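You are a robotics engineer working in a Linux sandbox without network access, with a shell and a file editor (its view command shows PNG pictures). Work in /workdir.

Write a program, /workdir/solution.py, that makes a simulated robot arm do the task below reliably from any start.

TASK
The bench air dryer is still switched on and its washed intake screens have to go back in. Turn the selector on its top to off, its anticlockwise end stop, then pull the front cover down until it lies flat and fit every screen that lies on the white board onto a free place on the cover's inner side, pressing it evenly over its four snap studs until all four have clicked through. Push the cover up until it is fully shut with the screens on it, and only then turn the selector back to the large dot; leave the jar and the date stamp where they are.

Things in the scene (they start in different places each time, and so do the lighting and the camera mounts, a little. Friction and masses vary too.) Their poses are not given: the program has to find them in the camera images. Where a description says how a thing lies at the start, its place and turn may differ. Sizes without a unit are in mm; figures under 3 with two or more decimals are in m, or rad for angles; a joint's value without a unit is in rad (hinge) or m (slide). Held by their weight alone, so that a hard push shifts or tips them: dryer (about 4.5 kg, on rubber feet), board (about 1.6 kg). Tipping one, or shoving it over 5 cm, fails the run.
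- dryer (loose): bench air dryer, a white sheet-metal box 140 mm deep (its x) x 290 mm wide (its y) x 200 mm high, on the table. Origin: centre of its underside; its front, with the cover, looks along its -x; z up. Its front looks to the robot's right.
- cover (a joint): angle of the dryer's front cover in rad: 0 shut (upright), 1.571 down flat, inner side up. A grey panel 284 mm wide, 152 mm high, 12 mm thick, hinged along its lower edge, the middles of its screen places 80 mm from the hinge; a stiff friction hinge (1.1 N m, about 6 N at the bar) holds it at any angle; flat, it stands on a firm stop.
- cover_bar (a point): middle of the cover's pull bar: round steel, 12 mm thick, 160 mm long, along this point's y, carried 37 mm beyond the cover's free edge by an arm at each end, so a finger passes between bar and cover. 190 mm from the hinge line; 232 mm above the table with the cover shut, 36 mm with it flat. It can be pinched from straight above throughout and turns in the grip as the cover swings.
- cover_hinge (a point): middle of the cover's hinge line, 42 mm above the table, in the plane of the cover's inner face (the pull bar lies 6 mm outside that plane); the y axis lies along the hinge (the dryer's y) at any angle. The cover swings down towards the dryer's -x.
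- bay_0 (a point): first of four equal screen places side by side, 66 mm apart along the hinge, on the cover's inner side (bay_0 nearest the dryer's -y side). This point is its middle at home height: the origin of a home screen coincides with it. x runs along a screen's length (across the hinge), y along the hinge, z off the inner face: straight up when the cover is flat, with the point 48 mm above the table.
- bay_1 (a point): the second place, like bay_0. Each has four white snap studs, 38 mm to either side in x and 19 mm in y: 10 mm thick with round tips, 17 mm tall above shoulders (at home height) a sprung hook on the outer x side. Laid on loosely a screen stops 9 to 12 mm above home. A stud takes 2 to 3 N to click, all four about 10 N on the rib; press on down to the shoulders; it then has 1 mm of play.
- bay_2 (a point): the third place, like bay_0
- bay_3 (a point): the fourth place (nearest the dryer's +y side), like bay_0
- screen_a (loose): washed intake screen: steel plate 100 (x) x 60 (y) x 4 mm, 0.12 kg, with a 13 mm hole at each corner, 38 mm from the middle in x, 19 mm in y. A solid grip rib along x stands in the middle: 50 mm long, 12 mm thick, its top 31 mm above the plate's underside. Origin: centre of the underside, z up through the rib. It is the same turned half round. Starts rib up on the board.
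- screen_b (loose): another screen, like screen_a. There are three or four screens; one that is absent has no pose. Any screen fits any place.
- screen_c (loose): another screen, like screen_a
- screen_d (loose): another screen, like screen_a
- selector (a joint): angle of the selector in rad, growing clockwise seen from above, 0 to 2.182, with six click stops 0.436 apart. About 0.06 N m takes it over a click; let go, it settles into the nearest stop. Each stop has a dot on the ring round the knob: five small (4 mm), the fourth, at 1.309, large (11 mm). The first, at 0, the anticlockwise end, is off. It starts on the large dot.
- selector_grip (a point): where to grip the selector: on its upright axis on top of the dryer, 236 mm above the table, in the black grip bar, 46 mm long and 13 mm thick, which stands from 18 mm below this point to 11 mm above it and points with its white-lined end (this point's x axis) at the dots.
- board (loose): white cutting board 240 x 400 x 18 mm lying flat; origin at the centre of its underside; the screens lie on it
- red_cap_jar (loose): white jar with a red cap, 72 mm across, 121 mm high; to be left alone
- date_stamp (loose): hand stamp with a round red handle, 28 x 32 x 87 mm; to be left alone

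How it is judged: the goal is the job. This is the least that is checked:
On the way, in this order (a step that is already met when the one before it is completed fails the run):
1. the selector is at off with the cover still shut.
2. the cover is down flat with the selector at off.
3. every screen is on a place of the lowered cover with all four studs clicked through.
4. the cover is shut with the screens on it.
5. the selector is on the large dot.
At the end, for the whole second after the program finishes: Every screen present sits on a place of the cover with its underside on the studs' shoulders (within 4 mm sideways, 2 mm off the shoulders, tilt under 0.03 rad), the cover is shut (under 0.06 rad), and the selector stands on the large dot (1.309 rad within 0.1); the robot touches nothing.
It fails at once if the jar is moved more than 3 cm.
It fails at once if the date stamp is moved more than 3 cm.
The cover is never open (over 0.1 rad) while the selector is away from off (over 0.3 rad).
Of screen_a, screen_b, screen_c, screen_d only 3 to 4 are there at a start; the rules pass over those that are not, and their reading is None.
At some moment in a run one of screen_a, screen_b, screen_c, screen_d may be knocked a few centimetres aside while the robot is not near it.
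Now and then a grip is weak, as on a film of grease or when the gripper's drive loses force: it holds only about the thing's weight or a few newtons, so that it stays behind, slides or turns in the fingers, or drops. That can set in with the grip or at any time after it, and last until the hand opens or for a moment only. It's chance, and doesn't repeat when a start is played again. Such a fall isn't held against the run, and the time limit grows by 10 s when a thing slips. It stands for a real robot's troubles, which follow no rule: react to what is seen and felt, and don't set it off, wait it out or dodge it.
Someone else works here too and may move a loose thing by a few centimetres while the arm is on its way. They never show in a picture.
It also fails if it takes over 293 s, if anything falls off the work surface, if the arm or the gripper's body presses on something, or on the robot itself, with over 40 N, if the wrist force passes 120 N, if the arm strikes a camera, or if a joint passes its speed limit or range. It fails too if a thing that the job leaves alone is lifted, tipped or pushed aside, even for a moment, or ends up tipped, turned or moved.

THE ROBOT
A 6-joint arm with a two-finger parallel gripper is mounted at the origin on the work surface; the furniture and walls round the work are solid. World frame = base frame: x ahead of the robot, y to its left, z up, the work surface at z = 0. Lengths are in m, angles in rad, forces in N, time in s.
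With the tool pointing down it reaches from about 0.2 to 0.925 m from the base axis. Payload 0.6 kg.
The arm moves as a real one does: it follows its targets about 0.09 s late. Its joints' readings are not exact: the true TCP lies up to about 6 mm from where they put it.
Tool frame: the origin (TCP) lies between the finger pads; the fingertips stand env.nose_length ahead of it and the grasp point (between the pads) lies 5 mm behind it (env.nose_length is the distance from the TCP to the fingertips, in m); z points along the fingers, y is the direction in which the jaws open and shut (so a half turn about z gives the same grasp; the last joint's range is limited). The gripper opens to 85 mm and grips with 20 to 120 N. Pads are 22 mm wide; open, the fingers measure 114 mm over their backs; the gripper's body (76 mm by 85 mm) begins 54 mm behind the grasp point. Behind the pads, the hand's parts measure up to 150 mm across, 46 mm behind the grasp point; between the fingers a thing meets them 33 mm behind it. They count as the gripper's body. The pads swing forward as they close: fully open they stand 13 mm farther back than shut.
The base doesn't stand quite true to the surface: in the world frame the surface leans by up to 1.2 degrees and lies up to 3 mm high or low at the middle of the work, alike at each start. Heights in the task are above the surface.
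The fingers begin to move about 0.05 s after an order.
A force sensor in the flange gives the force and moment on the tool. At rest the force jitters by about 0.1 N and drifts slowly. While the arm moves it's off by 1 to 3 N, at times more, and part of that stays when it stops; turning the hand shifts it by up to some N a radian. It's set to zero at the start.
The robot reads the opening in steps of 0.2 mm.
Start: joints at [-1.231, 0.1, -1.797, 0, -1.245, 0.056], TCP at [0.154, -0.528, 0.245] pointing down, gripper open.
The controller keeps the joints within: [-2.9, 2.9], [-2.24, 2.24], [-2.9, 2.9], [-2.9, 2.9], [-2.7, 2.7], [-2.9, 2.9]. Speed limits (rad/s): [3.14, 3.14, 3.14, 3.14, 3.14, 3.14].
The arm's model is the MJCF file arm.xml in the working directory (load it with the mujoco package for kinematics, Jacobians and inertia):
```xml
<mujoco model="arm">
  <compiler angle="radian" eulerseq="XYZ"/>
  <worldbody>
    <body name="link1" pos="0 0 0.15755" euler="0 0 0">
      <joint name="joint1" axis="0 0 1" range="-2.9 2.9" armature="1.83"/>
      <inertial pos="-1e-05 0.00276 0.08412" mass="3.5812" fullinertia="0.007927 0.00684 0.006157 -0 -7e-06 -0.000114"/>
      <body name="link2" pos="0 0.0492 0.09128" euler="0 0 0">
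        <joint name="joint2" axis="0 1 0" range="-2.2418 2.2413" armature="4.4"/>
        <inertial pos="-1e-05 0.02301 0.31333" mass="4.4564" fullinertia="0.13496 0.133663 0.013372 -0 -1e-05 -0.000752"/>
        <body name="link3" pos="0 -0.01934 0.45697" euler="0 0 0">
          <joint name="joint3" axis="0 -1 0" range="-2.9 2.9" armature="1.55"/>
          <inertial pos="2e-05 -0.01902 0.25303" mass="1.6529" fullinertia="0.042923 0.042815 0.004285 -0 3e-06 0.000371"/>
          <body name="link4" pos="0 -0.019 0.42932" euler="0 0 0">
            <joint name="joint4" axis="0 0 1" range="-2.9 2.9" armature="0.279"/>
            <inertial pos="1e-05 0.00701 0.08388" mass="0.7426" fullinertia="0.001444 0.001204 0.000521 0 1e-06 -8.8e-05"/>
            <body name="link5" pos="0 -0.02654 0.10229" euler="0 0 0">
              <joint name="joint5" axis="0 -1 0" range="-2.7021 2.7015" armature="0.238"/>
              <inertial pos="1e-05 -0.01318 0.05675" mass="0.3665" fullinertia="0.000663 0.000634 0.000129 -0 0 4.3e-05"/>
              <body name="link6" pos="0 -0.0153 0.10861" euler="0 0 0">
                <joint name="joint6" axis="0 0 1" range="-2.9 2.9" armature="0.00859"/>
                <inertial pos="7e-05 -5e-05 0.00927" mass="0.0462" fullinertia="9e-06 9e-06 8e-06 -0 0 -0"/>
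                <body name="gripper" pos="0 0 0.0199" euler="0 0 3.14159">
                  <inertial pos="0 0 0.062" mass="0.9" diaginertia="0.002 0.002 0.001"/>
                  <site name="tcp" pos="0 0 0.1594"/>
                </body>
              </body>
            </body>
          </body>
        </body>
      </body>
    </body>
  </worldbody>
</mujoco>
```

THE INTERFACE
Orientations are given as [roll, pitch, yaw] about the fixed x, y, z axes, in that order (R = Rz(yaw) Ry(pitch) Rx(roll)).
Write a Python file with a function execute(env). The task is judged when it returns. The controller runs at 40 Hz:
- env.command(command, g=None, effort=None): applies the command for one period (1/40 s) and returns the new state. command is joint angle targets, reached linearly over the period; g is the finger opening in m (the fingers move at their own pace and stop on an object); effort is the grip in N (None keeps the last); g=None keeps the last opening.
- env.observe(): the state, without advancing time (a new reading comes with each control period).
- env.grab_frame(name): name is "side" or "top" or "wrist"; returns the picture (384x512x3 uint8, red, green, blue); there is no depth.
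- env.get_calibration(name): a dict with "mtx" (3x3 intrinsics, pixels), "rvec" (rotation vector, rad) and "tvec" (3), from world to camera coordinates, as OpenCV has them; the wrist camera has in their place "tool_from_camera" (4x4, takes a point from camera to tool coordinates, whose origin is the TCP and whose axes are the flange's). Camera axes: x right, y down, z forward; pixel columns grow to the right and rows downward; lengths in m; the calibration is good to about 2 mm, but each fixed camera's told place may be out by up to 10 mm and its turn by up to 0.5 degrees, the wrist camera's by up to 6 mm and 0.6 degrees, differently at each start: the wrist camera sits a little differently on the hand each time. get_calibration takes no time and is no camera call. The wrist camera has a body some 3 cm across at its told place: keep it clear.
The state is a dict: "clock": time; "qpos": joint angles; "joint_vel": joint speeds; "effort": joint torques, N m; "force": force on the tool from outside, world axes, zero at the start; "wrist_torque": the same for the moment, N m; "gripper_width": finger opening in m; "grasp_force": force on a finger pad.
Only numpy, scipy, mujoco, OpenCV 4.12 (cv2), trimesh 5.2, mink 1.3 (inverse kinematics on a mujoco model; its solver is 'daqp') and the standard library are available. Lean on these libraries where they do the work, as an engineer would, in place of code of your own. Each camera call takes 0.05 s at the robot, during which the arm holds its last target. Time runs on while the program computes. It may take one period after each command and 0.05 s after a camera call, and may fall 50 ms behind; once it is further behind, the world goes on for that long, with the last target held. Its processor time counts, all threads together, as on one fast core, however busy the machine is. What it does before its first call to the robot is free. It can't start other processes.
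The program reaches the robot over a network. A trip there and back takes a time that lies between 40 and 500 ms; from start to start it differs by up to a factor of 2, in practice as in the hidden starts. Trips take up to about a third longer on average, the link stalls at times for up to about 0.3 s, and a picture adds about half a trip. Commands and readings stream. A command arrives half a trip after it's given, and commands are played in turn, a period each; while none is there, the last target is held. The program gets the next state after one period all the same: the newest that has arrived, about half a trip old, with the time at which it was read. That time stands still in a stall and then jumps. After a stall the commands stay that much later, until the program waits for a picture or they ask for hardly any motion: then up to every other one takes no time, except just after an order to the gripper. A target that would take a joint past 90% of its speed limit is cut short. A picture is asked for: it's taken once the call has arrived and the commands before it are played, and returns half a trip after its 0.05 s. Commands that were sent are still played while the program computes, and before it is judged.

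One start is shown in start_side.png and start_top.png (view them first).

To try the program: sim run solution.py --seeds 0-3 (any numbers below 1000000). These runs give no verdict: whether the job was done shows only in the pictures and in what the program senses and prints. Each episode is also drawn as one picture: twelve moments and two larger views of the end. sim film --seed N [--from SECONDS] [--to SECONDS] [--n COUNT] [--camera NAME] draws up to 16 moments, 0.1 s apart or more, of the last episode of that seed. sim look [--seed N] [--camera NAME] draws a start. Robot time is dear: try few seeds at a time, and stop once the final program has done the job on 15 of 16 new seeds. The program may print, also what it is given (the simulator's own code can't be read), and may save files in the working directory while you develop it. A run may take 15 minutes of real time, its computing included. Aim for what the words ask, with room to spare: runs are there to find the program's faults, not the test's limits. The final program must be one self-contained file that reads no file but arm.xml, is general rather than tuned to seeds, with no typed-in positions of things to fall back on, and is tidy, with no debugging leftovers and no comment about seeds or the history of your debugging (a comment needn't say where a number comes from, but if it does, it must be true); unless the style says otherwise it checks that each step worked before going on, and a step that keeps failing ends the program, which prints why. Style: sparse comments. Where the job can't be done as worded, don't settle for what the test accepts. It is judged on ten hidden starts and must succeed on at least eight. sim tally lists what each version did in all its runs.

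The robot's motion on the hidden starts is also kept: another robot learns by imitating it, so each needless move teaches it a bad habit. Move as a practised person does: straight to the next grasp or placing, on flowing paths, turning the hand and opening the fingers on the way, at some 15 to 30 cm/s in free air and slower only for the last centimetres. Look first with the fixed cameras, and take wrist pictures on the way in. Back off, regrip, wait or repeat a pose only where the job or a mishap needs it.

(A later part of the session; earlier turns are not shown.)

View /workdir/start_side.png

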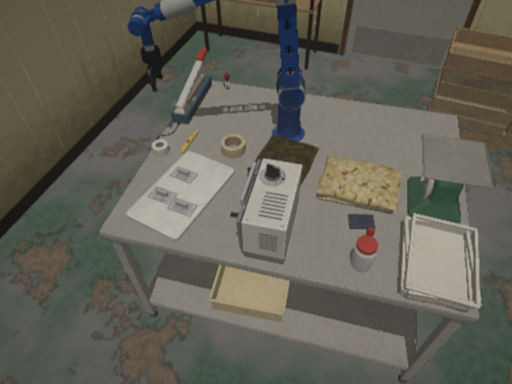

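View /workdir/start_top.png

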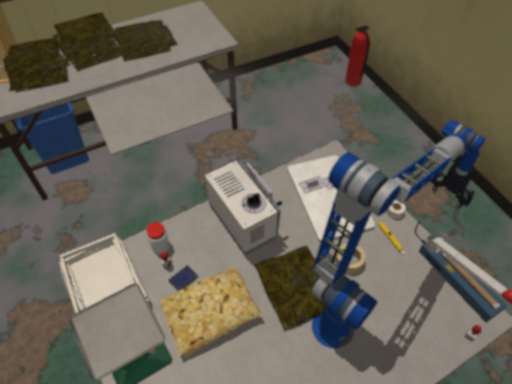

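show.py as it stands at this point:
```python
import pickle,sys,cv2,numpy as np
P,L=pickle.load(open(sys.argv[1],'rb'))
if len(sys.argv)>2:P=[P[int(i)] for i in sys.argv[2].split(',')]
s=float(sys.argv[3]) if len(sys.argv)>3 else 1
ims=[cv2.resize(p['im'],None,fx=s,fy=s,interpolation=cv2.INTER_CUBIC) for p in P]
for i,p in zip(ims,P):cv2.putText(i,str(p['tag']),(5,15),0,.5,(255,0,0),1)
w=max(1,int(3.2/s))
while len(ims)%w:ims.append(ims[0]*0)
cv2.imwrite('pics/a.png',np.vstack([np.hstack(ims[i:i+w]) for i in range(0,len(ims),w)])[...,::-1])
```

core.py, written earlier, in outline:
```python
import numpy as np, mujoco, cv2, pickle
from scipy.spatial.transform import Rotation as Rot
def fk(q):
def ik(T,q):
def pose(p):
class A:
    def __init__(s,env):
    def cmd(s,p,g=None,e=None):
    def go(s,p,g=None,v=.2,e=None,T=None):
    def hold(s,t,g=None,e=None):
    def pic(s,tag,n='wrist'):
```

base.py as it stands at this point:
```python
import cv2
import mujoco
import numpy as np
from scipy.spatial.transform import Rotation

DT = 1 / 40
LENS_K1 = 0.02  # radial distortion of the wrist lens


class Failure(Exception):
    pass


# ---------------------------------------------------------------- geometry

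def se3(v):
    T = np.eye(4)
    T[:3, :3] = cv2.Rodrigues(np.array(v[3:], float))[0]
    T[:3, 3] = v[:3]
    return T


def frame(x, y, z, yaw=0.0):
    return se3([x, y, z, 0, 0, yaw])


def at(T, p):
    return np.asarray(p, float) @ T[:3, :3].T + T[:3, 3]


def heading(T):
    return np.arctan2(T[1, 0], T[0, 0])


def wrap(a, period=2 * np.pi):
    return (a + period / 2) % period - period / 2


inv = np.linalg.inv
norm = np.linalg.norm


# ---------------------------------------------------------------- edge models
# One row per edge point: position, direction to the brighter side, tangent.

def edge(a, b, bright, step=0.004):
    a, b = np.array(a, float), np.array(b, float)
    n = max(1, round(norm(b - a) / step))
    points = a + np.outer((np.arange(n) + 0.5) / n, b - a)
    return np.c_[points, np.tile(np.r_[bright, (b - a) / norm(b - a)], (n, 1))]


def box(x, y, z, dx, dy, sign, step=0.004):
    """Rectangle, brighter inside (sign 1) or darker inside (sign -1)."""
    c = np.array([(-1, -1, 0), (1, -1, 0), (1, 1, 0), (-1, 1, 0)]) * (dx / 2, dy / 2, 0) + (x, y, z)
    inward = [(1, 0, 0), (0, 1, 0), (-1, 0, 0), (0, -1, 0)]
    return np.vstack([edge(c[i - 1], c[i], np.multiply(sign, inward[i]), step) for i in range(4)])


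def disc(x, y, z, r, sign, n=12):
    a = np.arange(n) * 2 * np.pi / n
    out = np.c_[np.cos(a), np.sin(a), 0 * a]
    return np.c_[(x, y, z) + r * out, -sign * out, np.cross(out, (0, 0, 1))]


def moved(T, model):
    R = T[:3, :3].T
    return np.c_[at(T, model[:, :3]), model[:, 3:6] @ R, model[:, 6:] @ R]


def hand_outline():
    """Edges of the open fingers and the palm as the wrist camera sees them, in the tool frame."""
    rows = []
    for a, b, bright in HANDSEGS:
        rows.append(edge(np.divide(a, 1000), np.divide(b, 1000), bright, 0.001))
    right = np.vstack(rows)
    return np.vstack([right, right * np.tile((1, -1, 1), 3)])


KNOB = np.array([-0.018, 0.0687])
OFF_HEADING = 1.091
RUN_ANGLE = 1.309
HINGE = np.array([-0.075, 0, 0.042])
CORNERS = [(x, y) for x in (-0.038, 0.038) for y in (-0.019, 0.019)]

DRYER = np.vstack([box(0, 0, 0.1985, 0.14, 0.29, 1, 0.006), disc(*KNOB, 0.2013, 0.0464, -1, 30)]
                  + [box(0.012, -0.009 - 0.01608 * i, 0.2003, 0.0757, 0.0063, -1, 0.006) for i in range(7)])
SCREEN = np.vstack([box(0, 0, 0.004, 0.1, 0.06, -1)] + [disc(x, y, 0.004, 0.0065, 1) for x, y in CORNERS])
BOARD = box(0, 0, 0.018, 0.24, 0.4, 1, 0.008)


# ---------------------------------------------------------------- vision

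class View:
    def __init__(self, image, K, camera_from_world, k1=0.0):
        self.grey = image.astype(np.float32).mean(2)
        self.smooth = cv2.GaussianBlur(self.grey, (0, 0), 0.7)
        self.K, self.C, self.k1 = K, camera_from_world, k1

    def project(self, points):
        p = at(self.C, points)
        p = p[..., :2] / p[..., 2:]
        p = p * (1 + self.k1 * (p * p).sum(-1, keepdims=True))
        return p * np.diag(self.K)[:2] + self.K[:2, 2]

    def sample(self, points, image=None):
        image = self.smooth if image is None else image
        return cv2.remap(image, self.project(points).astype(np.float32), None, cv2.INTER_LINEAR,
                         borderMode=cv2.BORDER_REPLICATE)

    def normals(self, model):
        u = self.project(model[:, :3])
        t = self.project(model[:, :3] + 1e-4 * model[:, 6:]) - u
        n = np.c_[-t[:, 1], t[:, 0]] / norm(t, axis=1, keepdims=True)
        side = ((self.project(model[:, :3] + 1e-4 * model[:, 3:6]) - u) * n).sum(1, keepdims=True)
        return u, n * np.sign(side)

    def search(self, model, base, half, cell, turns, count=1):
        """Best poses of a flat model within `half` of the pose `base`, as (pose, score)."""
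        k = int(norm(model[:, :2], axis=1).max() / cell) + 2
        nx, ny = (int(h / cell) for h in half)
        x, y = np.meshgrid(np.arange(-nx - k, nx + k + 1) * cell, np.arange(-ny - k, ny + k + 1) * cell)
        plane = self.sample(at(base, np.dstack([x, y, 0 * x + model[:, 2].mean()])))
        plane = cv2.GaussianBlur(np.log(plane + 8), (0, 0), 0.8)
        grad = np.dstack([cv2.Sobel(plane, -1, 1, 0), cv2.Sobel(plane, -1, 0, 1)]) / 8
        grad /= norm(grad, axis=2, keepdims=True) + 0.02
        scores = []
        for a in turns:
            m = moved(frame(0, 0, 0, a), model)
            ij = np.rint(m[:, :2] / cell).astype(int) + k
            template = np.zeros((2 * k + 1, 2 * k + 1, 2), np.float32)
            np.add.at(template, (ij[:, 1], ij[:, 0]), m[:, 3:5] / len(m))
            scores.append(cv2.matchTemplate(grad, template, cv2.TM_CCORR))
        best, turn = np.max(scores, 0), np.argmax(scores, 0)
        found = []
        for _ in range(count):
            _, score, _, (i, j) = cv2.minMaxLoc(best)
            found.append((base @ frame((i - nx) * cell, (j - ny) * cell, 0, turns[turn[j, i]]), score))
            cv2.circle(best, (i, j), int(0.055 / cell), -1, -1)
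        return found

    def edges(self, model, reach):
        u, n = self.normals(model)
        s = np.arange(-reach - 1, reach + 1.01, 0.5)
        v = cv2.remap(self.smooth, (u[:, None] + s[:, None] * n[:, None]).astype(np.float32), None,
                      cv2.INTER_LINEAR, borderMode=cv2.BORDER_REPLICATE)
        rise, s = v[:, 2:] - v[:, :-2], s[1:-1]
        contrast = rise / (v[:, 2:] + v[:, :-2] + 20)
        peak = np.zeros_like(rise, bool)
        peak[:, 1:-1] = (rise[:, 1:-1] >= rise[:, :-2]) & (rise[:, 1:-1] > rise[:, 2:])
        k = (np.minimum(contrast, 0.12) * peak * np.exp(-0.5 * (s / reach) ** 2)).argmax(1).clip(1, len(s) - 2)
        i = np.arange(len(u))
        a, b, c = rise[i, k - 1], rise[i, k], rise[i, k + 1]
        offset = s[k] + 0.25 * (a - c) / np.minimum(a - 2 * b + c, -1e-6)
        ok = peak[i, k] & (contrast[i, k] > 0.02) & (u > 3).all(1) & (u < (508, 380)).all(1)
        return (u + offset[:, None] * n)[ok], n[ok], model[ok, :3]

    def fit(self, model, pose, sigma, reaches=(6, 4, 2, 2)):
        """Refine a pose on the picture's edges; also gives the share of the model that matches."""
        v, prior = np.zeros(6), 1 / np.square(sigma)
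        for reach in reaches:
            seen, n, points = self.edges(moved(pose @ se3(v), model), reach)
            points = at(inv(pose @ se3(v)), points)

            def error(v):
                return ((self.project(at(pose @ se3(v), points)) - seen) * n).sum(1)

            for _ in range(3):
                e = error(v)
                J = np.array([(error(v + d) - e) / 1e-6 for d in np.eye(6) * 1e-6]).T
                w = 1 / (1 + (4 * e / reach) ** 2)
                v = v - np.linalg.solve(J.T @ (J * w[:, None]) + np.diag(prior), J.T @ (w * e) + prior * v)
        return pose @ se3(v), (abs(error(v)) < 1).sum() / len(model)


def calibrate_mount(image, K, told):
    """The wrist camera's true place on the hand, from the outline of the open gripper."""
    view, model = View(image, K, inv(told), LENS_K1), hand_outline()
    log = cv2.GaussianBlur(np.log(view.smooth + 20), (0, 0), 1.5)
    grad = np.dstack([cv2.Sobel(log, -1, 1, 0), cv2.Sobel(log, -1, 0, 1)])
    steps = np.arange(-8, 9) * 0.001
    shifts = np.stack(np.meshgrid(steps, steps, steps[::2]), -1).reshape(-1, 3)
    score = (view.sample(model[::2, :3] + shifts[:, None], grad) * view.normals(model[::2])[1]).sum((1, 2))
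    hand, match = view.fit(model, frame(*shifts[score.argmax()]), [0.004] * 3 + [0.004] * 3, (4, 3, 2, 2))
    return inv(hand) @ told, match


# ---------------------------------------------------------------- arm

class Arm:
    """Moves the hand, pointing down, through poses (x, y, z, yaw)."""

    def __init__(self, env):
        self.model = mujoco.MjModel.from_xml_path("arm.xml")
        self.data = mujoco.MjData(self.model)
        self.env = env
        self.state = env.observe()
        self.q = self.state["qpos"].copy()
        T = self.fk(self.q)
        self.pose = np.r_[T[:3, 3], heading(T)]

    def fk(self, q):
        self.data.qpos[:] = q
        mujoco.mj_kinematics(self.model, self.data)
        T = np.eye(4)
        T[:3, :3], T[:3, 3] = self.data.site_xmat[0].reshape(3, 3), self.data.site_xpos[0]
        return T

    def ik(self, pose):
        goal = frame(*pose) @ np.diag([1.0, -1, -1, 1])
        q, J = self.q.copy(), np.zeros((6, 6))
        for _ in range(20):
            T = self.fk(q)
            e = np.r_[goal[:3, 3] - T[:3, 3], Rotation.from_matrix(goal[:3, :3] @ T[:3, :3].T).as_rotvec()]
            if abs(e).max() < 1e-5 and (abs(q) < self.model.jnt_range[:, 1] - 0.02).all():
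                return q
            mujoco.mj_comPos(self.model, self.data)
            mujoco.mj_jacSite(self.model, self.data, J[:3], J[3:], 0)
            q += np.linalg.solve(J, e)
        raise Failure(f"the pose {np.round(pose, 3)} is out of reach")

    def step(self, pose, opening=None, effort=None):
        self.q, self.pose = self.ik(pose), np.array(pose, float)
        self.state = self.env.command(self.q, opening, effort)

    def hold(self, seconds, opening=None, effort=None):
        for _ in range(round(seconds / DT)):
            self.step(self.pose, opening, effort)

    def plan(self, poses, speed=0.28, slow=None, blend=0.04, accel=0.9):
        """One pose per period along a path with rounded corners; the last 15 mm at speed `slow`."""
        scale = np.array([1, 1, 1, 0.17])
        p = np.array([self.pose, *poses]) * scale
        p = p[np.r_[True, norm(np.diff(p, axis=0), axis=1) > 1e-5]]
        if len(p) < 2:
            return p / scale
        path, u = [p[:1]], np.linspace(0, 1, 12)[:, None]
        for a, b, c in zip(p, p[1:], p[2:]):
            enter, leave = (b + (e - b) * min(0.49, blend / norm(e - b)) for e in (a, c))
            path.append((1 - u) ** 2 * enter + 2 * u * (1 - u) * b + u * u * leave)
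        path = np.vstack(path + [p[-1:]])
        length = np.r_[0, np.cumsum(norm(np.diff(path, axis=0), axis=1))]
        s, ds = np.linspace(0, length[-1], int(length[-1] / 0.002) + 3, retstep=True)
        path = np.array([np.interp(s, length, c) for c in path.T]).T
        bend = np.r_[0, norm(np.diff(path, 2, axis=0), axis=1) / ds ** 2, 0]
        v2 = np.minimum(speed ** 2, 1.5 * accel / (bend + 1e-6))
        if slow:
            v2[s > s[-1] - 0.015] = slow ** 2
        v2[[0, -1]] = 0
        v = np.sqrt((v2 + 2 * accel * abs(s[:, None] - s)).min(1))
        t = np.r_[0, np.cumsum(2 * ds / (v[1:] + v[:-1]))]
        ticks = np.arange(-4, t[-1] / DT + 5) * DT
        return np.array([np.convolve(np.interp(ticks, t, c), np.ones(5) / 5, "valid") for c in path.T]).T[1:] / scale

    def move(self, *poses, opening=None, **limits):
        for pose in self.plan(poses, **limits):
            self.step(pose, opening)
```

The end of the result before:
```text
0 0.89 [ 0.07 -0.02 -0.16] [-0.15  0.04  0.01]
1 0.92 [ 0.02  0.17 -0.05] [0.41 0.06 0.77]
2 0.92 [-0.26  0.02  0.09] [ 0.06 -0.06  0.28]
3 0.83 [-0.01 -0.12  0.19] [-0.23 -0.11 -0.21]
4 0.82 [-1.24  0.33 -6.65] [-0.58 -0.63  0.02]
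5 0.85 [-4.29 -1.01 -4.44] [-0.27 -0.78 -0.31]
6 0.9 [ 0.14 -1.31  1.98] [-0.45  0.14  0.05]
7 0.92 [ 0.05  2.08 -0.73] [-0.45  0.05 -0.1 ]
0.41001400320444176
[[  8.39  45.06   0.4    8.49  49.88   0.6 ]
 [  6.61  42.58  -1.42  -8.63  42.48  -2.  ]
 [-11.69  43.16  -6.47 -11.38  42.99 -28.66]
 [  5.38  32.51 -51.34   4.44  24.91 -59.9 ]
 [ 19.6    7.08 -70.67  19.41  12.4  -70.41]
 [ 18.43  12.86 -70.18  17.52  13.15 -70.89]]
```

```bash
cd /workdir; python - <<'E'
s=open('base.py').read()
s=s.replace("    rows = []\n    for a, b, bright in HANDSEGS:\n        rows.append(edge(np.divide(a, 1000), np.divide(b, 1000), bright, 0.001))\n    right = np.vstack(rows)\n",
"""    sides = [((8.4, 45.1, 0.4), (8.5, 49.9, 0.6), (1, 0, 0), 0.6),
             ((6.6, 42.6, -1.4), (-8.6, 42.5, -2.0), (0, -1, 0), 1.0),
             ((-11.7, 43.2, -6.5), (-11.4, 43.0, -28.7), (0, -1, 0), 1.4),
             ((5.4, 32.5, -51.3), (4.4, 24.9, -59.9), (0, -1, 1), 1.0),
             ((19.6, 7.1, -70.7), (19.4, 12.4, -70.4), (1, 0, 0), 0.4),
             ((18.4, 12.9, -70.2), (17.5, 13.15, -70.9), (0, 1, 0), 0.25)]
    right = np.vstack([edge(*side) for side in sides]) * np.repeat((0.001, 1, 1), 3)
""")
open('base.py','w').write(s)
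E
cat > e3b.py <<'E'
def execute(env):
    a=Arm(env);R=[]
    c=env.get_calibration('wrist');K=c['mtx'];X,m=calibrate_mount(env.grab_frame('wrist'),K,c['tool_from_camera']);print('mount',m,(X-c['tool_from_camera'])[:3,3])
    c=env.get_calibration('side');C=se3([*c['tvec'],*c['rvec']])
    D,sc=View(env.grab_frame('side'),c['mtx'],C).search(DRYER,frame(.5,.1,0,np.pi/2),(.25,.2),.004,np.arange(-.5,.5,.05))[0]
    def look():
        a.hold(.15);im=env.grab_frame('wrist');return View(im,K,inv(a.fk(env.observe()['qpos'])@X),LENS_K1)
    def find():
        v=look();T,s=v.search(DRYER,D,(.05,.05),.002,np.arange(-.15,.15,.03))[0];T,m=v.fit(DRYER,T,[.01]*3+[.01,.01,.05]);print(s,m,T[:3,3],heading(T),T[:3,2]);return T
    def P(p,yaw):return np.r_[at(D,p),heading(D)+yaw]
    y0=OFF_HEADING-RUN_ANGLE-np.pi
    a.move(P([-.2,.1,.30],y0),P([*KNOB,.285],y0),opening=.036);D=find()
    a.move(P([*KNOB,.26],y0),P([*KNOB,.237],y0),slow=.08);a.hold(.6,0,30);print(a.state)
    a.move(P([*KNOB,.237],y0+RUN_ANGLE+.04),speed=.2);a.hold(.3);a.hold(.3,.034)
    a.move(P([*KNOB,.28],y0+RUN_ANGLE),P([-.081,.06,.285],-np.pi/2));D=find()
    def bar(t,y=.02):return P(HINGE+[-.19*np.sin(t)-.006*np.cos(t),y,.19*np.cos(t)-.006*np.sin(t)],-np.pi/2)+[0,0,.004,0]
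    a.move(bar(0)+[0,0,.03,0],bar(0),slow=.08);a.hold(.6,0,40)
    a.move(*[bar(t) for t in np.linspace(0,1.3,15)[1:]],speed=.15)
    a.move(bar(1.57),speed=.02);a.hold(.8);print(a.state)
    a.hold(.4,.03);a.move(a.pose+[0,0,.08,0]);look()
    for p in ([-.25,0,.2],[-.155,0,.2],[-.155,.033,.115],[-.155,-.099,.115],[-.3,0,.15]):
        a.move(P(p,-np.pi));look()
E
cat base.py e3b.py dev.py > e3.py; sim run e3.py --seeds 1-2
```

```text
seed 1: ran (24.66 s, 0.06 s of it while the program computed)
  peaks (forces smoothed over 0.04 s; joint_speed as a share of its limit): {'wrist_N': 14.84, 'joint_speed': 0.49}
  printed:
    id 4901
    mount 0.9130434782608695 [ 0.00201083  0.0047469  -0.00140039]
    0.656914472579956 0.7445652173913043 [5.40885067e-01 9.42580711e-02 1.77016901e-04] 1.7578036886749253 [0.00722395 0.00820483 0.99994025]
    {'clock': 4.9667, 'qpos': array([ 2.00589499e-01, -4.00886140e-02, -1.95575227e+00,  1.21006281e-04,
           -1.22807079e+00,  1.80260606e+00]), 'joint_vel': array([ 2.17548706e-04,  2.52758206e-04, -4.76239200e-05, -9.15289287e-04,
           -5.48040934e-04, -1.12351852e-03]), 'effort': array([ -0.12457406, -13.16616227,  13.69679889,  -0.65305403,
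             0.80867344,   0.04819799]), 'force': array([-5.26096806,  0.38623298,  3.32818538]), 'wrist_torque': array([ 0.14615005,  0.58378652, -0.00491727]), 'grasp_force': 34.714518785476685, 'gripper_width': 0.012240000000000001}
    0.6031538248062134 0.5978260869565217 [ 0.53868611  0.09405719 -0.00164519] 1.7640997869649955 [0.01210355 0.01425118 0.99982519]
    {'clock': 15.3417, 'qpos': array([-0.23092776,  0.41295485, -1.84386642,  0.00564623, -0.88330908,
           -0.42947203]), 'joint_vel': array([-0.00126072, -0.00043731,  0.00106935, -0.00075574, -0.00101056,
            0.00027942]), 'effort': array([ -7.74097305, -17.59548527,   8.86987277,  -3.13894703,
             1.10874063,  -0.16922815]), 'force': array([ 1.69891635, 18.67494857,  8.24892918]), 'wrist_torque': array([2.71929097, 0.07292896, 0.04199279]), 'grasp_force': 39.2215222120285, 'gripper_width': 0.01008}
seed 2: ran (25.82 s, 0.07 s of it while the program computed)
  peaks (forces smoothed over 0.04 s; joint_speed as a share of its limit): {'wrist_N': 18.53, 'joint_speed': 0.49}; upsets: ['dryer was moved 19 mm at 21.2 s']
  printed:
    id 5415
    mount 0.8913043478260869 [ 0.0045208  -0.00114518 -0.00329331]
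    0.7050131559371948 0.7934782608695652 [ 0.51892677  0.21217094 -0.00080079] 1.5785536619225744 [0.00846948 0.00827105 0.99992993]
    {'clock': 5.4667, 'qpos': array([ 4.71140444e-01, -1.74888534e-02, -1.93503076e+00,  5.68793418e-05,
           -1.22440504e+00,  2.25219531e+00]), 'joint_vel': array([ 3.99160146e-05,  2.00691067e-04,  9.49406193e-05,  3.14872026e-04,
           -8.01761966e-04,  1.32750865e-03]), 'effort': array([  1.0183077 , -12.24363478,  12.69606271,  -0.6275288 ,
             0.42489643,   0.02603533]), 'force': array([-1.78922921, -1.15983599,  3.98214917]), 'wrist_torque': array([-0.09694505,  0.10840942,  0.01412259]), 'grasp_force': 35.172271728515625, 'gripper_width': 0.012240000000000001}
    0.5691120624542236 0.6440217391304348 [ 0.51864796  0.209398   -0.00311183] 1.579410936953897 [0.00733351 0.02191862 0.99973286]
    {'clock': 15.8917, 'qpos': array([-0.04054152,  0.24909404, -2.06572044,  0.00668853, -0.82504136,
           -0.05608856]), 'joint_vel': array([ 1.26865527e-03,  1.03884816e-04, -1.67064320e-03,  7.24107414e-04,
            1.16224066e-03,  7.54188804e-05]), 'effort': array([ -9.17326221, -13.06133028,   7.4095904 ,  -4.10500634,
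             0.32542209,  -0.14924407]), 'force': array([-0.30385709, 18.41617743,  7.51024381]), 'wrist_torque': array([ 3.48413109, -0.02950426, -0.07769476]), 'grasp_force': 39.21613812446594, 'gripper_width': 0.00984}
seed 1 drawn, picture: /workdir/pics/film_15_1.png
seed 2 drawn, picture: /workdir/pics/film_15_2.png
2 run
```

```bash
cd /workdir; python show.py data/r4901.pkl 2,3,4,5,6,7,8,9; cp pics/a.png pics/b.png;  python show.py data/r5415.pkl 4,5,6,7,8,9
cat > lg.py <<'E'
import pickle,sys,numpy as np
from core import fk
np.set_printoptions(precision=1,suppress=True,linewidth=200)
P,L=pickle.load(open(sys.argv[1],'rb'));t0,t1,k=float(sys.argv[2]),float(sys.argv[3]),int(sys.argv[4])
for tag,q,g,s in [l for l in L if t0<=l[3]['clock']<=t1][::k]:
    A,B=fk(q),fk(s['qpos']);print('%.2f'%s['clock'],tag[-22:],A[:3,3]*1000,(B-A)[:3,3]*1000,'F',s['force'],'M',np.round(s['wrist_torque']*100).astype(int),'w %.1f gf %.0f'%(s['gripper_width']*1000,s['grasp_force']))
E
python lg.py data/r4901.pkl 4 16 7;python lg.py data/r5415.pkl 11 16.5 7
```

View /workdir/pics/b.png

View /workdir/pics/a.png

```text
4.02 move [478.3  66.2 259.6] [-0.7  2.  22.1] F [-1.6  0.   0.6] M [ 0  0 -2] w 36.0 gf 0
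4.18 move [478.5  65.8 243. ] [ 0.1  0.5 16.7] F [-1.1 -0.9 -0.1] M [-2 -1 -1] w 36.0 gf 0
4.36 move [478.4  65.7 237.9] [-0.4 -0.2  4.1] F [-0.9 -0.2  0.1] M [ 1  1 -3] w 36.0 gf 0
4.54 hold [478.4  65.7 237.9] [-0.1 -0.1 -0.2] F [-1.3 -0.8 -0.1] M [ 1 -1 -1] w 31.2 gf 0
4.72 hold [478.4  65.7 237.9] [-0.6 -0.2 -0.1] F [-4.5  0.6  3. ] M [18 44 -2] w 12.2 gf 35
4.89 hold [478.4  65.7 237.9] [-0.6 -0.2 -0.1] F [-5.1  0.7  3.6] M [16 59 -1] w 12.2 gf 35
5.07 move [478.4  65.7 237.9] [-0.6 -0.2 -0.1] F [-5.1  0.1  3.6] M [15 59 -1] w 12.2 gf 35
5.23 move [478.4  65.7 237.9] [-0.5 -0.2 -0.1] F [-4.9  1.3  3.1] M [15 63 -6] w 12.2 gf 35
5.42 move [478.4  65.7 237.9] [-0.5 -0.2 -0.1] F [-4.3  0.1  2.4] M [13 64 -5] w 12.2 gf 35
5.59 move [478.4  65.7 237.9] [-0.5 -0.2 -0.1] F [-3.8  1.7  2.8] M [15 67 -1] w 12.2 gf 35
5.76 move [478.4  65.7 237.9] [-0.5 -0.2 -0.1] F [-3.1  2.   2.8] M [14 67 -4] w 12.2 gf 35
5.94 move [478.4  65.7 237.9] [-0.5 -0.2 -0.1] F [-2.9  2.7  2.9] M [14 69  2] w 12.2 gf 35
6.12 move [478.4  65.7 237.9] [-0.5 -0.2 -0.1] F [-1.7  4.2  2.7] M [15 65 -2] w 12.2 gf 35
6.29 move [478.4  65.7 237.9] [-0.5 -0.2 -0.1] F [-1.6  4.8  2.7] M [14 69  4] w 12.2 gf 35
6.47 hold [478.4  65.7 237.9] [-0.5 -0.1 -0.1] F [-1.4  5.7  2.5] M [ 18  68 -14] w 12.2 gf 35
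6.63 hold [478.4  65.7 237.9] [-0.5 -0.1 -0.1] F [-1.7  5.7  3.7] M [ 14  80 -69] w 12.2 gf 38
6.82 hold [478.4  65.7 237.9] [-0.4 -0.1 -0.1] F [-2.8  5.5  3.3] M [ 10  97 -72] w 12.2 gf 39
6.99 hold [478.4  65.7 237.9] [ 1.   0.1 -0.1] F [2.6 4.7 0.6] M [ 1 -3  8] w 28.1 gf 0
7.17 move [478.5  65.8 241.1] [ 1.   0.  -3.3] F [2.4 4.4 0.3] M [ 3 -2  9] w 34.1 gf 0
7.34 move [478.8  65.5 262.6] [ -0.4   0.1 -21.3] F [ 1.5  4.5 -0.8] M [ 3 -1  9] w 34.1 gf 0
7.52 move [482.4  55.1 279.3] [ -3.2  10.2 -15.2] F [1.4 4.8 0.7] M [5 0 7] w 34.1 gf 0
7.67 move [490.4  31.6 283.9] [-7.3 24.9 -3.6] F [2.2 4.3 0. ] M [ 7 -1 10] w 34.1 gf 0
7.86 move [497.3  11.1 285.8] [-6.3 21.3  0.4] F [ 1.1  5.8 -0.3] M [ 2 -1  9] w 34.1 gf 0
8.03 move [499.    5.9 286.2] [-1.3  5.9  1.4] F [0.8 6.7 0.2] M [-2 -2 12] w 34.1 gf 0
8.22 find/look/hold [499.1   5.9 286.2] [0.4 0.2 1.5] F [ 1.4  7.1 -0.4] M [ 2  0 13] w 34.1 gf 0
8.57 move [505.6   7.3 282.7] [-6.2 -1.2  4.1] F [0.9 6.7 0.3] M [ 4 -2 11] w 34.1 gf 0
8.73 move [530.   12.5 266.6] [-24.6  -5.5  16. ] F [ 0.9  6.1 -0.1] M [ 1  5 11] w 34.1 gf 0
8.93 move [537.4  14.  246.4] [-6.3 -1.9 18.9] F [ 1.2  6.9 -0.2] M [ 5 -7 10] w 34.1 gf 0
9.10 move [537.4  14.  236.1] [ 0.2 -0.3  8.6] F [ 1.2  5.9 -0.2] M [ 3 -2 10] w 34.1 gf 0
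9.28 hold [537.4  14.  235.6] [-0.4 -0.2  0.5] F [ 1.1  7.  -0.3] M [ 3 -1 12] w 34.1 gf 0
9.45 hold [537.4  14.  235.6] [-0.1 -0.1  0.2] F [1.1 6.8 0.3] M [ 4 -2 13] w 14.4 gf 0
9.62 hold [537.4  14.  235.6] [-0.1 -0.1  0.4] F [0.1 6.3 3.1] M [-3 21  6] w 10.1 gf 41
9.79 move [537.5  13.9 235.5] [-0.1  0.1  0.4] F [0.1 6.4 3. ] M [-5 21  6] w 10.1 gf 41
9.97 move [539.4   3.7 234.8] [-2.1 10.2  1.1] F [-1.5  7.   4.3] M [ 8 45  5] w 10.1 gf 41
10.15 move [544.3 -21.2 231.1] [-5.3 26.6  4.1] F [-3.1 13.   7.6] M [139  89   2] w 10.1 gf 42
10.32 move [549.  -46.  223.9] [-5.3 27.2  8. ] F [-4.4 10.9  9.6] M [145 127   4] w 10.1 gf 41
10.50 move [553.4 -69.5 213.2] [-4.8 25.5 10.8] F [-2.7 11.2  7.4] M [134  96   2] w 10.1 gf 41
10.67 move [557.5 -91.4 199.4] [-4.4 24.4 14.7] F [-3.7  8.2  8.5] M [78 97  8] w 10.1 gf 41
10.85 move [ 561.1 -111.2  182.6] [-3.5 21.2 16.3] F [-2.2 11.6  6.6] M [123  59   4] w 10.1 gf 41
11.03 move [ 564.2 -128.6  163.2] [-2.7 18.6 18.9] F [-1.5  9.7  5.8] M [109  51   7] w 10.1 gf 40
11.19 move [ 566.8 -143.2  141.6] [-2.  16.7 22. ] F [-1.8 10.9  5.1] M [122  55   6] w 10.1 gf 39
11.37 move [ 568.7 -154.7  118.1] [-1.1 13.4 23.1] F [ 1.9 13.8  3.8] M [176  12   6] w 10.1 gf 39
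11.55 move [ 569.8 -162.2   96.7] [ 0.   9.4 19.7] F [ 1.5 15.3  4.7] M [189  -5   4] w 10.1 gf 39
11.72 move [ 570.  -163.4   92.7] [1.1 4.1 3. ] F [ 3.6 15.2  2.4] M [220 -37   2] w 10.1 gf 39
11.90 move [ 570.  -163.5   91.2] [1.3 3.4 0.6] F [ 2.4 15.5  3.1] M [209 -18   1] w 10.1 gf 39
12.07 move [ 570.  -163.9   88.1] [1.3 3.6 2.6] F [ 2.3 14.7  3.2] M [200  -9   1] w 10.1 gf 39
12.25 move [ 570.1 -164.3   84.7] [1.4 3.4 3.2] F [ 2.2 14.6  4.2] M [197  -5   2] w 10.1 gf 39
12.42 move [ 570.1 -164.7   81.2] [1.5 3.2 3.4] F [ 2.1 13.4  4.6] M [182 -11   3] w 10.1 gf 39
12.60 move [ 570.1 -165.1   77.7] [1.6 3.  3.4] F [ 2.1 13.8  4.7] M [170 -13   5] w 10.1 gf 39
12.78 move [ 570.1 -165.5   74.2] [1.7 3.  3.4] F [ 2.  13.8  4.9] M [183 -11   4] w 10.1 gf 39
12.94 move [ 570.2 -165.9   70.7] [1.7 2.9 3.6] F [ 2.9 14.   4.5] M [179 -15   4] w 10.1 gf 39
13.12 move [ 570.2 -166.3   67.3] [1.8 3.  3.7] F [ 2.4 14.6  5.5] M [175 -14   4] w 10.1 gf 39
13.29 move [ 570.2 -166.8   63.8] [1.8 3.1 3.7] F [ 2.9 14.9  5. ] M [196 -17   5] w 10.1 gf 39
13.46 move [ 570.3 -167.2   60.3] [1.9 3.2 3.8] F [ 3.1 15.   5. ] M [202 -20   5] w 10.1 gf 39
13.65 move [ 570.3 -167.6   56.8] [1.9 3.4 3.5] F [ 3.2 15.7  4.3] M [212 -18   2] w 10.1 gf 39
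13.82 move [ 570.3 -168.    53.4] [1.9 3.7 3.5] F [ 3.3 16.8  4.3] M [238 -17   3] w 10.1 gf 39
13.99 move [ 570.3 -168.4   49.9] [1.9 4.  3.6] F [ 3.3 17.3  5. ] M [247 -19   3] w 10.1 gf 39
14.17 move [ 570.4 -168.8   46.4] [1.9 4.4 3.6] F [ 3.2 18.2  5.8] M [263 -20   3] w 10.1 gf 39
14.35 move [ 570.4 -169.1   43.4] [1.9 4.7 3.2] F [ 1.7 18.1  8.5] M [273  -1   2] w 10.1 gf 39
14.52 move [ 570.4 -169.3   41.9] [2.  4.4 2. ] F [ 1.1 18.6  7.8] M [266   3   3] w 10.1 gf 39
14.69 hold [ 570.4 -169.3   41.9] [2.  4.2 0.7] F [ 1.6 18.3  8. ] M [270   4   4] w 10.1 gf 39
14.87 hold [ 570.4 -169.3   41.9] [2.  4.2 0.7] F [ 1.3 18.7  8.3] M [271   6   5] w 10.1 gf 39
15.05 hold [ 570.4 -169.3   41.9] [2.  4.2 0.7] F [ 1.3 18.9  8.4] M [271   6   4] w 10.1 gf 39
15.22 hold [ 570.4 -169.3   41.9] [2.  4.2 0.7] F [ 1.4 18.8  8.4] M [271   6   4] w 10.1 gf 39
15.39 hold [ 570.4 -169.3   41.9] [2.  4.2 0.7] F [ 1.4 18.6  8.5] M [271   6   4] w 10.1 gf 39
15.53 hold [ 570.4 -169.3   41.9] [1.9 2.8 0.5] F [ 0.7  7.2 -0.4] M [ 4  3 11] w 15.8 gf 0
15.74 hold [ 570.4 -169.3   41.9] [-0.1 -0.9 -0.7] F [ 1.   7.  -0.2] M [ 3  0 12] w 30.0 gf 0
15.92 move [ 570.4 -169.3   49.5] [-0.4 -1.3 -8.3] F [ 1.1  7.1 -0.1] M [ 4  0 12] w 30.0 gf 0
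11.00 move [501.6  54.8 216.6] [-0.2 41.7 14.1] F [-4.5  7.6  8.7] M [153  81  -9] w 10.3 gf 41
11.17 move [501.7  31.8 203.9] [-0.2 40.  19.6] F [-2.9  9.2  3.7] M [157  40 -11] w 10.1 gf 40
11.35 move [501.7  10.9 188.1] [-0.1 35.6 24. ] F [-3.4  6.7  4.1] M [136  47  -9] w 10.1 gf 40
11.53 move [501.8  -7.7 169.6] [-0.  31.8 28.3] F [-2.   7.   3.4] M [133  35  -9] w 10.1 gf 39
11.71 move [501.7 -23.6 148.7] [ 0.1 26.5 30.8] F [-1.4  7.1  3.9] M [130  27  -8] w 10.1 gf 39
11.88 move [501.7 -36.4 125.9] [ 0.3 23.  34.7] F [-0.1  8.3  2.6] M [172   8  -9] w 10.1 gf 39
12.04 move [501.6 -45.7 102.4] [ 0.5 18.8 37.4] F [ 0.3 10.6  1.5] M [206  -5  -9] w 10.1 gf 39
12.22 move [501.5 -48.4  93.8] [ 0.7 10.3 21.3] F [ 2.  11.   1.7] M [225 -16  -8] w 10.1 gf 39
12.40 move [501.5 -48.6  92.7] [0.7 4.5 3.1] F [ 2.5 15.8  1.6] M [298 -54  -9] w 10.1 gf 39
12.57 move [501.5 -48.9  90.2] [0.8 4.1 2.7] F [ 1.5 14.2  2. ] M [268 -28 -10] w 10.1 gf 39
12.75 move [501.5 -49.4  86.7] [0.8 4.3 4.6] F [ 1.1 13.2  2.8] M [253 -19 -10] w 10.1 gf 39
12.93 move [501.5 -49.8  83.2] [0.8 4.1 4.9] F [ 0.5 11.9  3. ] M [233 -20  -9] w 10.1 gf 39
13.10 move [501.4 -50.2  79.7] [0.9 3.9 5. ] F [ 1.  12.2  3.7] M [235 -17  -7] w 10.1 gf 39
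13.28 move [501.4 -50.7  76.3] [0.9 3.7 4.8] F [ 0.9 12.2  3.6] M [228 -19  -8] w 10.1 gf 39
13.44 move [501.4 -51.1  72.8] [0.9 3.7 5.2] F [ 0.6 11.9  3.3] M [227 -19  -8] w 10.1 gf 39
13.62 move [501.4 -51.6  69.3] [1.  3.7 5.3] F [ 0.9 12.1  4.2] M [240 -16  -8] w 10.1 gf 39
13.80 move [501.3 -52.   65.9] [1.  3.8 5.1] F [ 1.  12.5  3.7] M [247 -19  -8] w 10.1 gf 39
13.97 move [501.3 -52.4  62.4] [1.1 3.9 5.1] F [ 1.  13.4  3.7] M [255 -18  -9] w 10.1 gf 39
14.15 move [501.3 -52.9  58.9] [1.1 4.  5.2] F [ 1.3 14.   4. ] M [261 -20  -7] w 9.8 gf 39
14.32 move [501.3 -53.3  55.4] [1.1 4.3 5.2] F [ 1.  15.8  4.3] M [295 -17  -8] w 9.8 gf 39
14.50 move [501.3 -53.8  52. ] [1.2 4.6 5.2] F [ 0.8 15.7  4.6] M [310 -18  -8] w 9.8 gf 39
14.68 move [501.2 -54.2  48.5] [1.2 5.  5.2] F [ 1.  17.6  4.7] M [329 -19  -8] w 9.8 gf 39
14.85 move [501.2 -54.6  45.1] [1.2 5.4 5.1] F [ 0.6 18.6  4.6] M [352 -18  -8] w 9.8 gf 39
15.03 move [501.2 -54.9  43.3] [1.3 5.5 3.7] F [-0.7 18.3  7.2] M [355  -1  -7] w 9.8 gf 39
15.20 hold [501.2 -54.9  43. ] [1.3 5.1 1.5] F [-0.3 18.6  7.1] M [347  -4  -9] w 9.8 gf 39
15.38 hold [501.2 -54.9  43. ] [1.3 4.9 0.6] F [-0.3 18.6  7.3] M [349  -2  -8] w 9.8 gf 39
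15.55 hold [501.2 -54.9  43. ] [1.3 4.9 0.6] F [-0.  18.5  7.4] M [348  -2  -7] w 9.8 gf 39
15.72 hold [501.2 -54.9  43. ] [1.3 4.9 0.6] F [-0.3 18.3  7.5] M [350  -3  -7] w 9.8 gf 39
15.89 hold [501.2 -54.9  43. ] [1.3 4.9 0.6] F [-0.3 18.4  7.5] M [348  -3  -8] w 9.8 gf 39
16.07 hold [501.2 -54.9  43. ] [1.3 4.9 0.6] F [-0.2 18.6  7.6] M [350  -1  -7] w 9.8 gf 39
16.24 hold [501.2 -54.9  43. ] [-0.2  0.1 -0.5] F [ 0.2  1.5 -0.1] M [-2  1 -1] w 29.8 gf 0
16.43 move [501.2 -54.9  46.3] [-0.7 -0.8 -4. ] F [ 0.2  1.8 -0.2] M [-1 -1  0] w 30.0 gf 0
```

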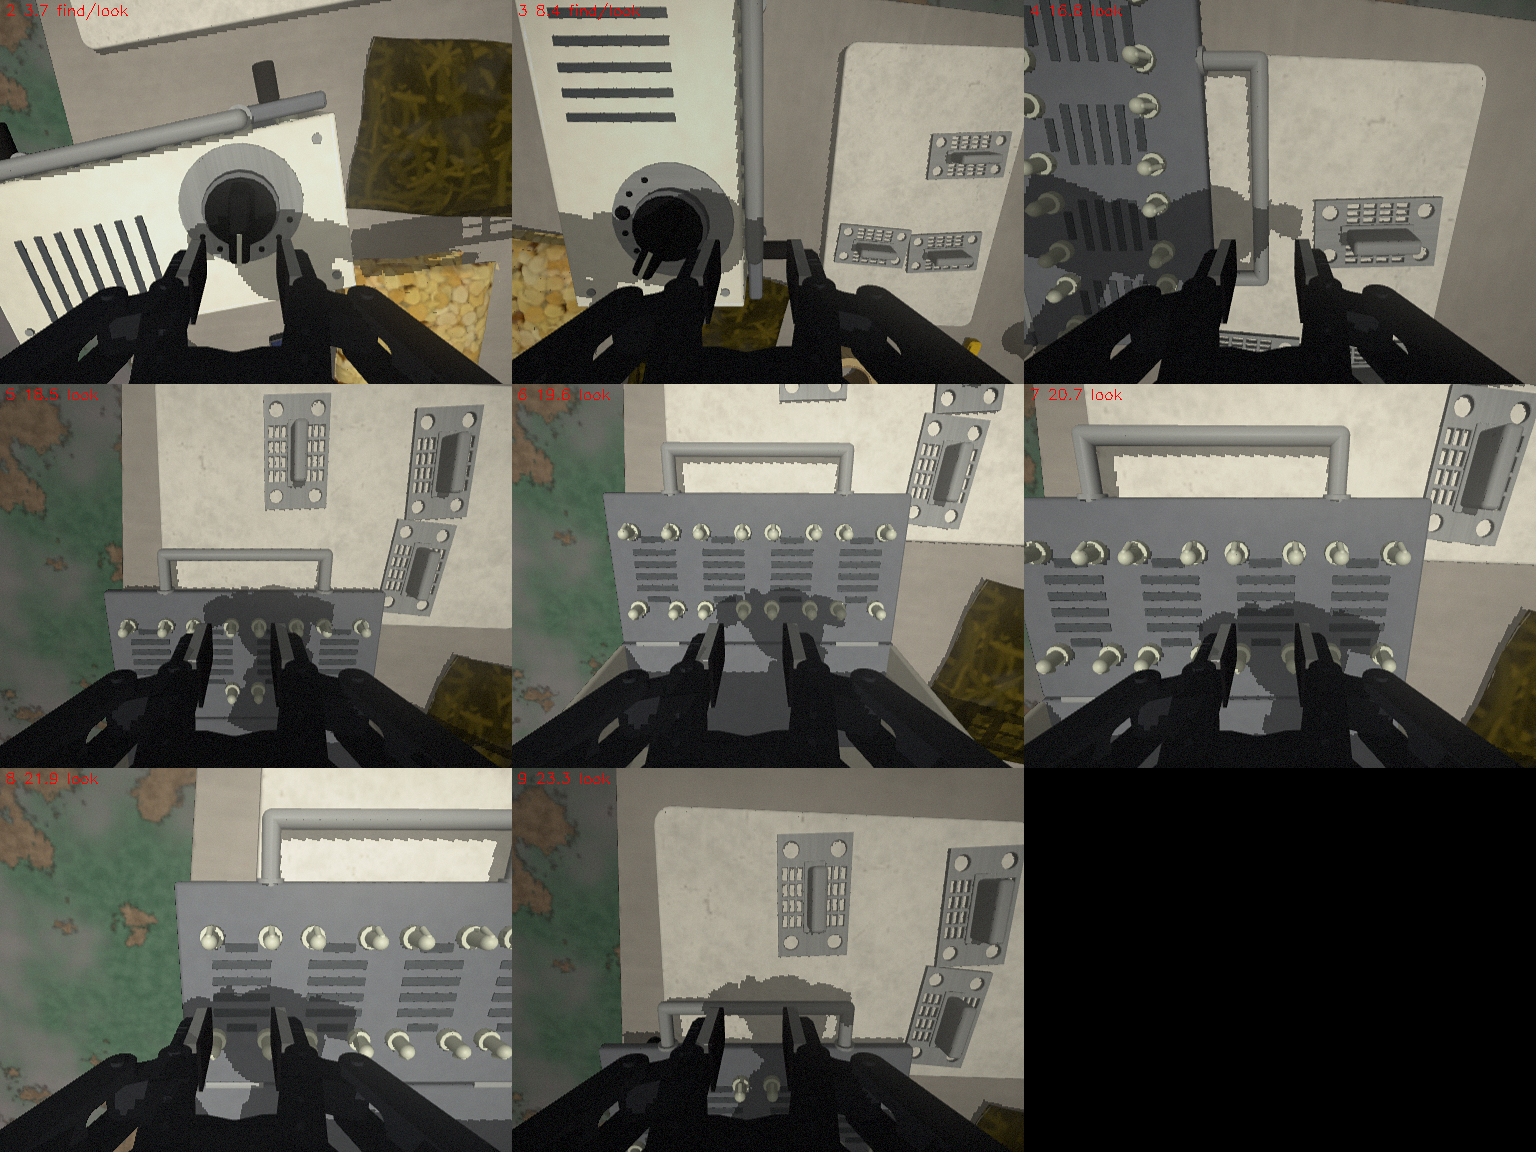

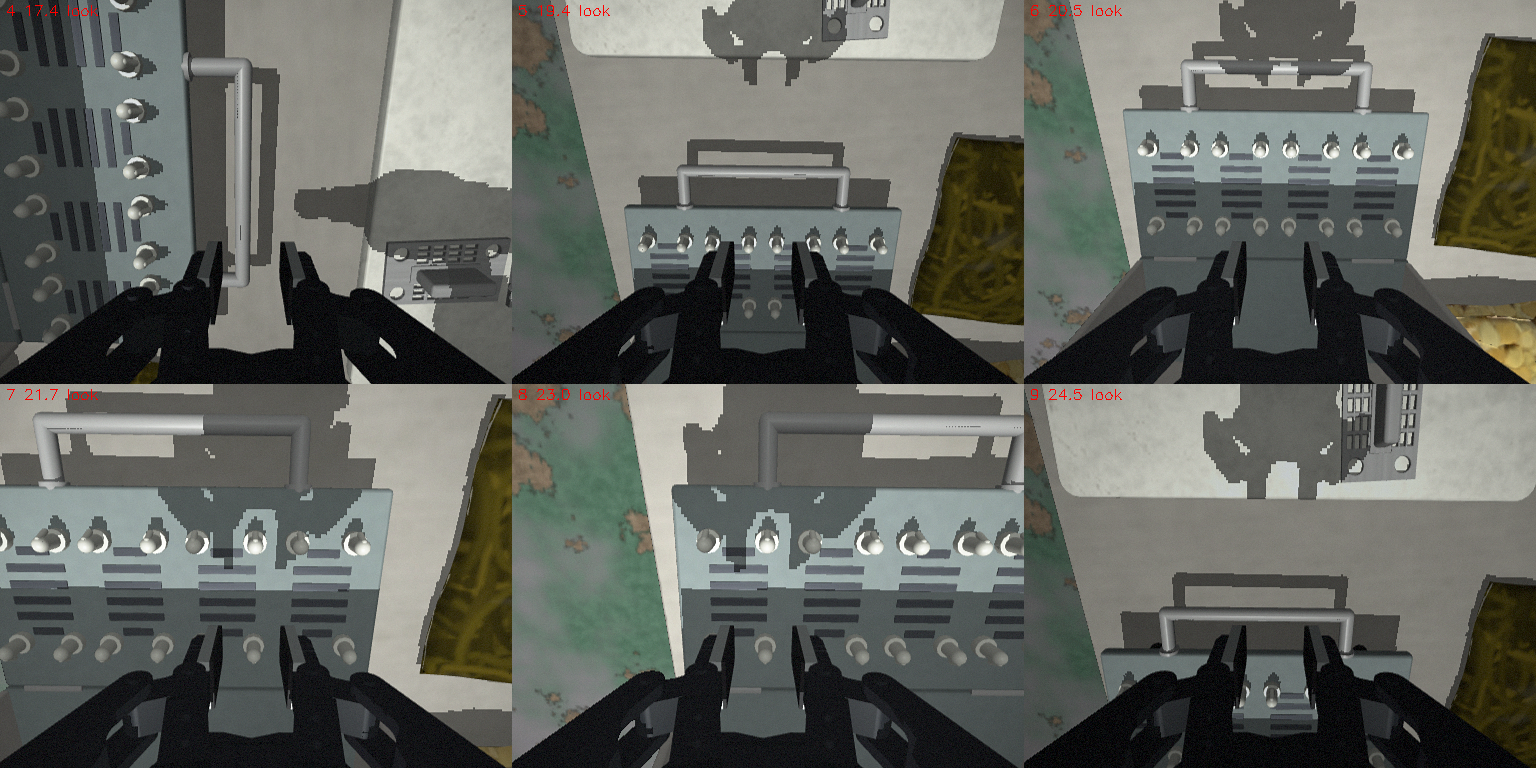

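```bash
cd /workdir; cat > m6.py <<'E'
from base import *
from core import fk
import pickle
np.set_printoptions(precision=1,suppress=True,linewidth=200)
COL=np.vstack([disc(-.155+x,b+y,.048,.008,1) for b in (-.099,-.033,.033,.099) for x,y in CORNERS]+[edge((-.227,-.14,.042),(-.227,.14,.042),(s,0,0)) for s in(1,-1)])
o=[]
for f,D in(('4901',frame(.541,.095,0,1.76)),('5415',frame(.519,.212,0,1.579))):
    P,L=pickle.load(open(f'data/r{f}.pkl','rb'));K=P[0]['cal']['mtx'];X,_=calibrate_mount(P[0]['im'],K,P[0]['cal']['tool_from_camera'])
    for i in (6,7,8):
        v=View(P[i]['im'],K,inv(fk(P[i]['st']['qpos'])@X),LENS_K1)
        T,s=v.search(COL,D,(.03,.03),.002,np.arange(-.1,.1,.02))[0];T,m=v.fit(COL,T,[.003,.003,.002,.002,.002,.03],(4,3,2))
        print(s,m,at(T,[-.155,0,.042])*1000,at(D,[-.155,0,.042])*1000,np.degrees(heading(T)))
        if i<8:
          y,x=np.meshgrid(np.arange(-.16,.16,.0004),np.arange(-.28,-.06,.0004))
          o.append(v.sample(at(T,np.dstack([x,y,0*x+.042])),P[i]['im']))
cv2.imwrite('pics/a.png',np.vstack([np.hstack(o[:2]),np.hstack(o[2:])])[...,::-1])
E
python m6.py
```

View /workdir/pics/a.png

```text
0.287854939699173 0.608433734939759 [570.8 -53.5  44.8] [570.2 -57.2  42. ] 100.85344337060275
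0.1757306456565857 0.28012048192771083 [543.2 -58.4  43.1] [570.2 -57.2  42. ] 101.13436042332454
0.19824862480163574 0.4367469879518072 [570.1 -51.9  43. ] [570.2 -57.2  42. ] 100.63542783564245
0.35506173968315125 0.6837349397590361 [520.6  60.4  43.3] [520.3  57.   42. ] 90.27342501802096
0.21647022664546967 0.44879518072289154 [537.6  52.   42.9] [520.3  57.   42. ] 90.48212252562666
0.20990905165672302 0.4246987951807229 [537.4  51.9  43.3] [520.3  57.   42. ] 90.18217300804942
```

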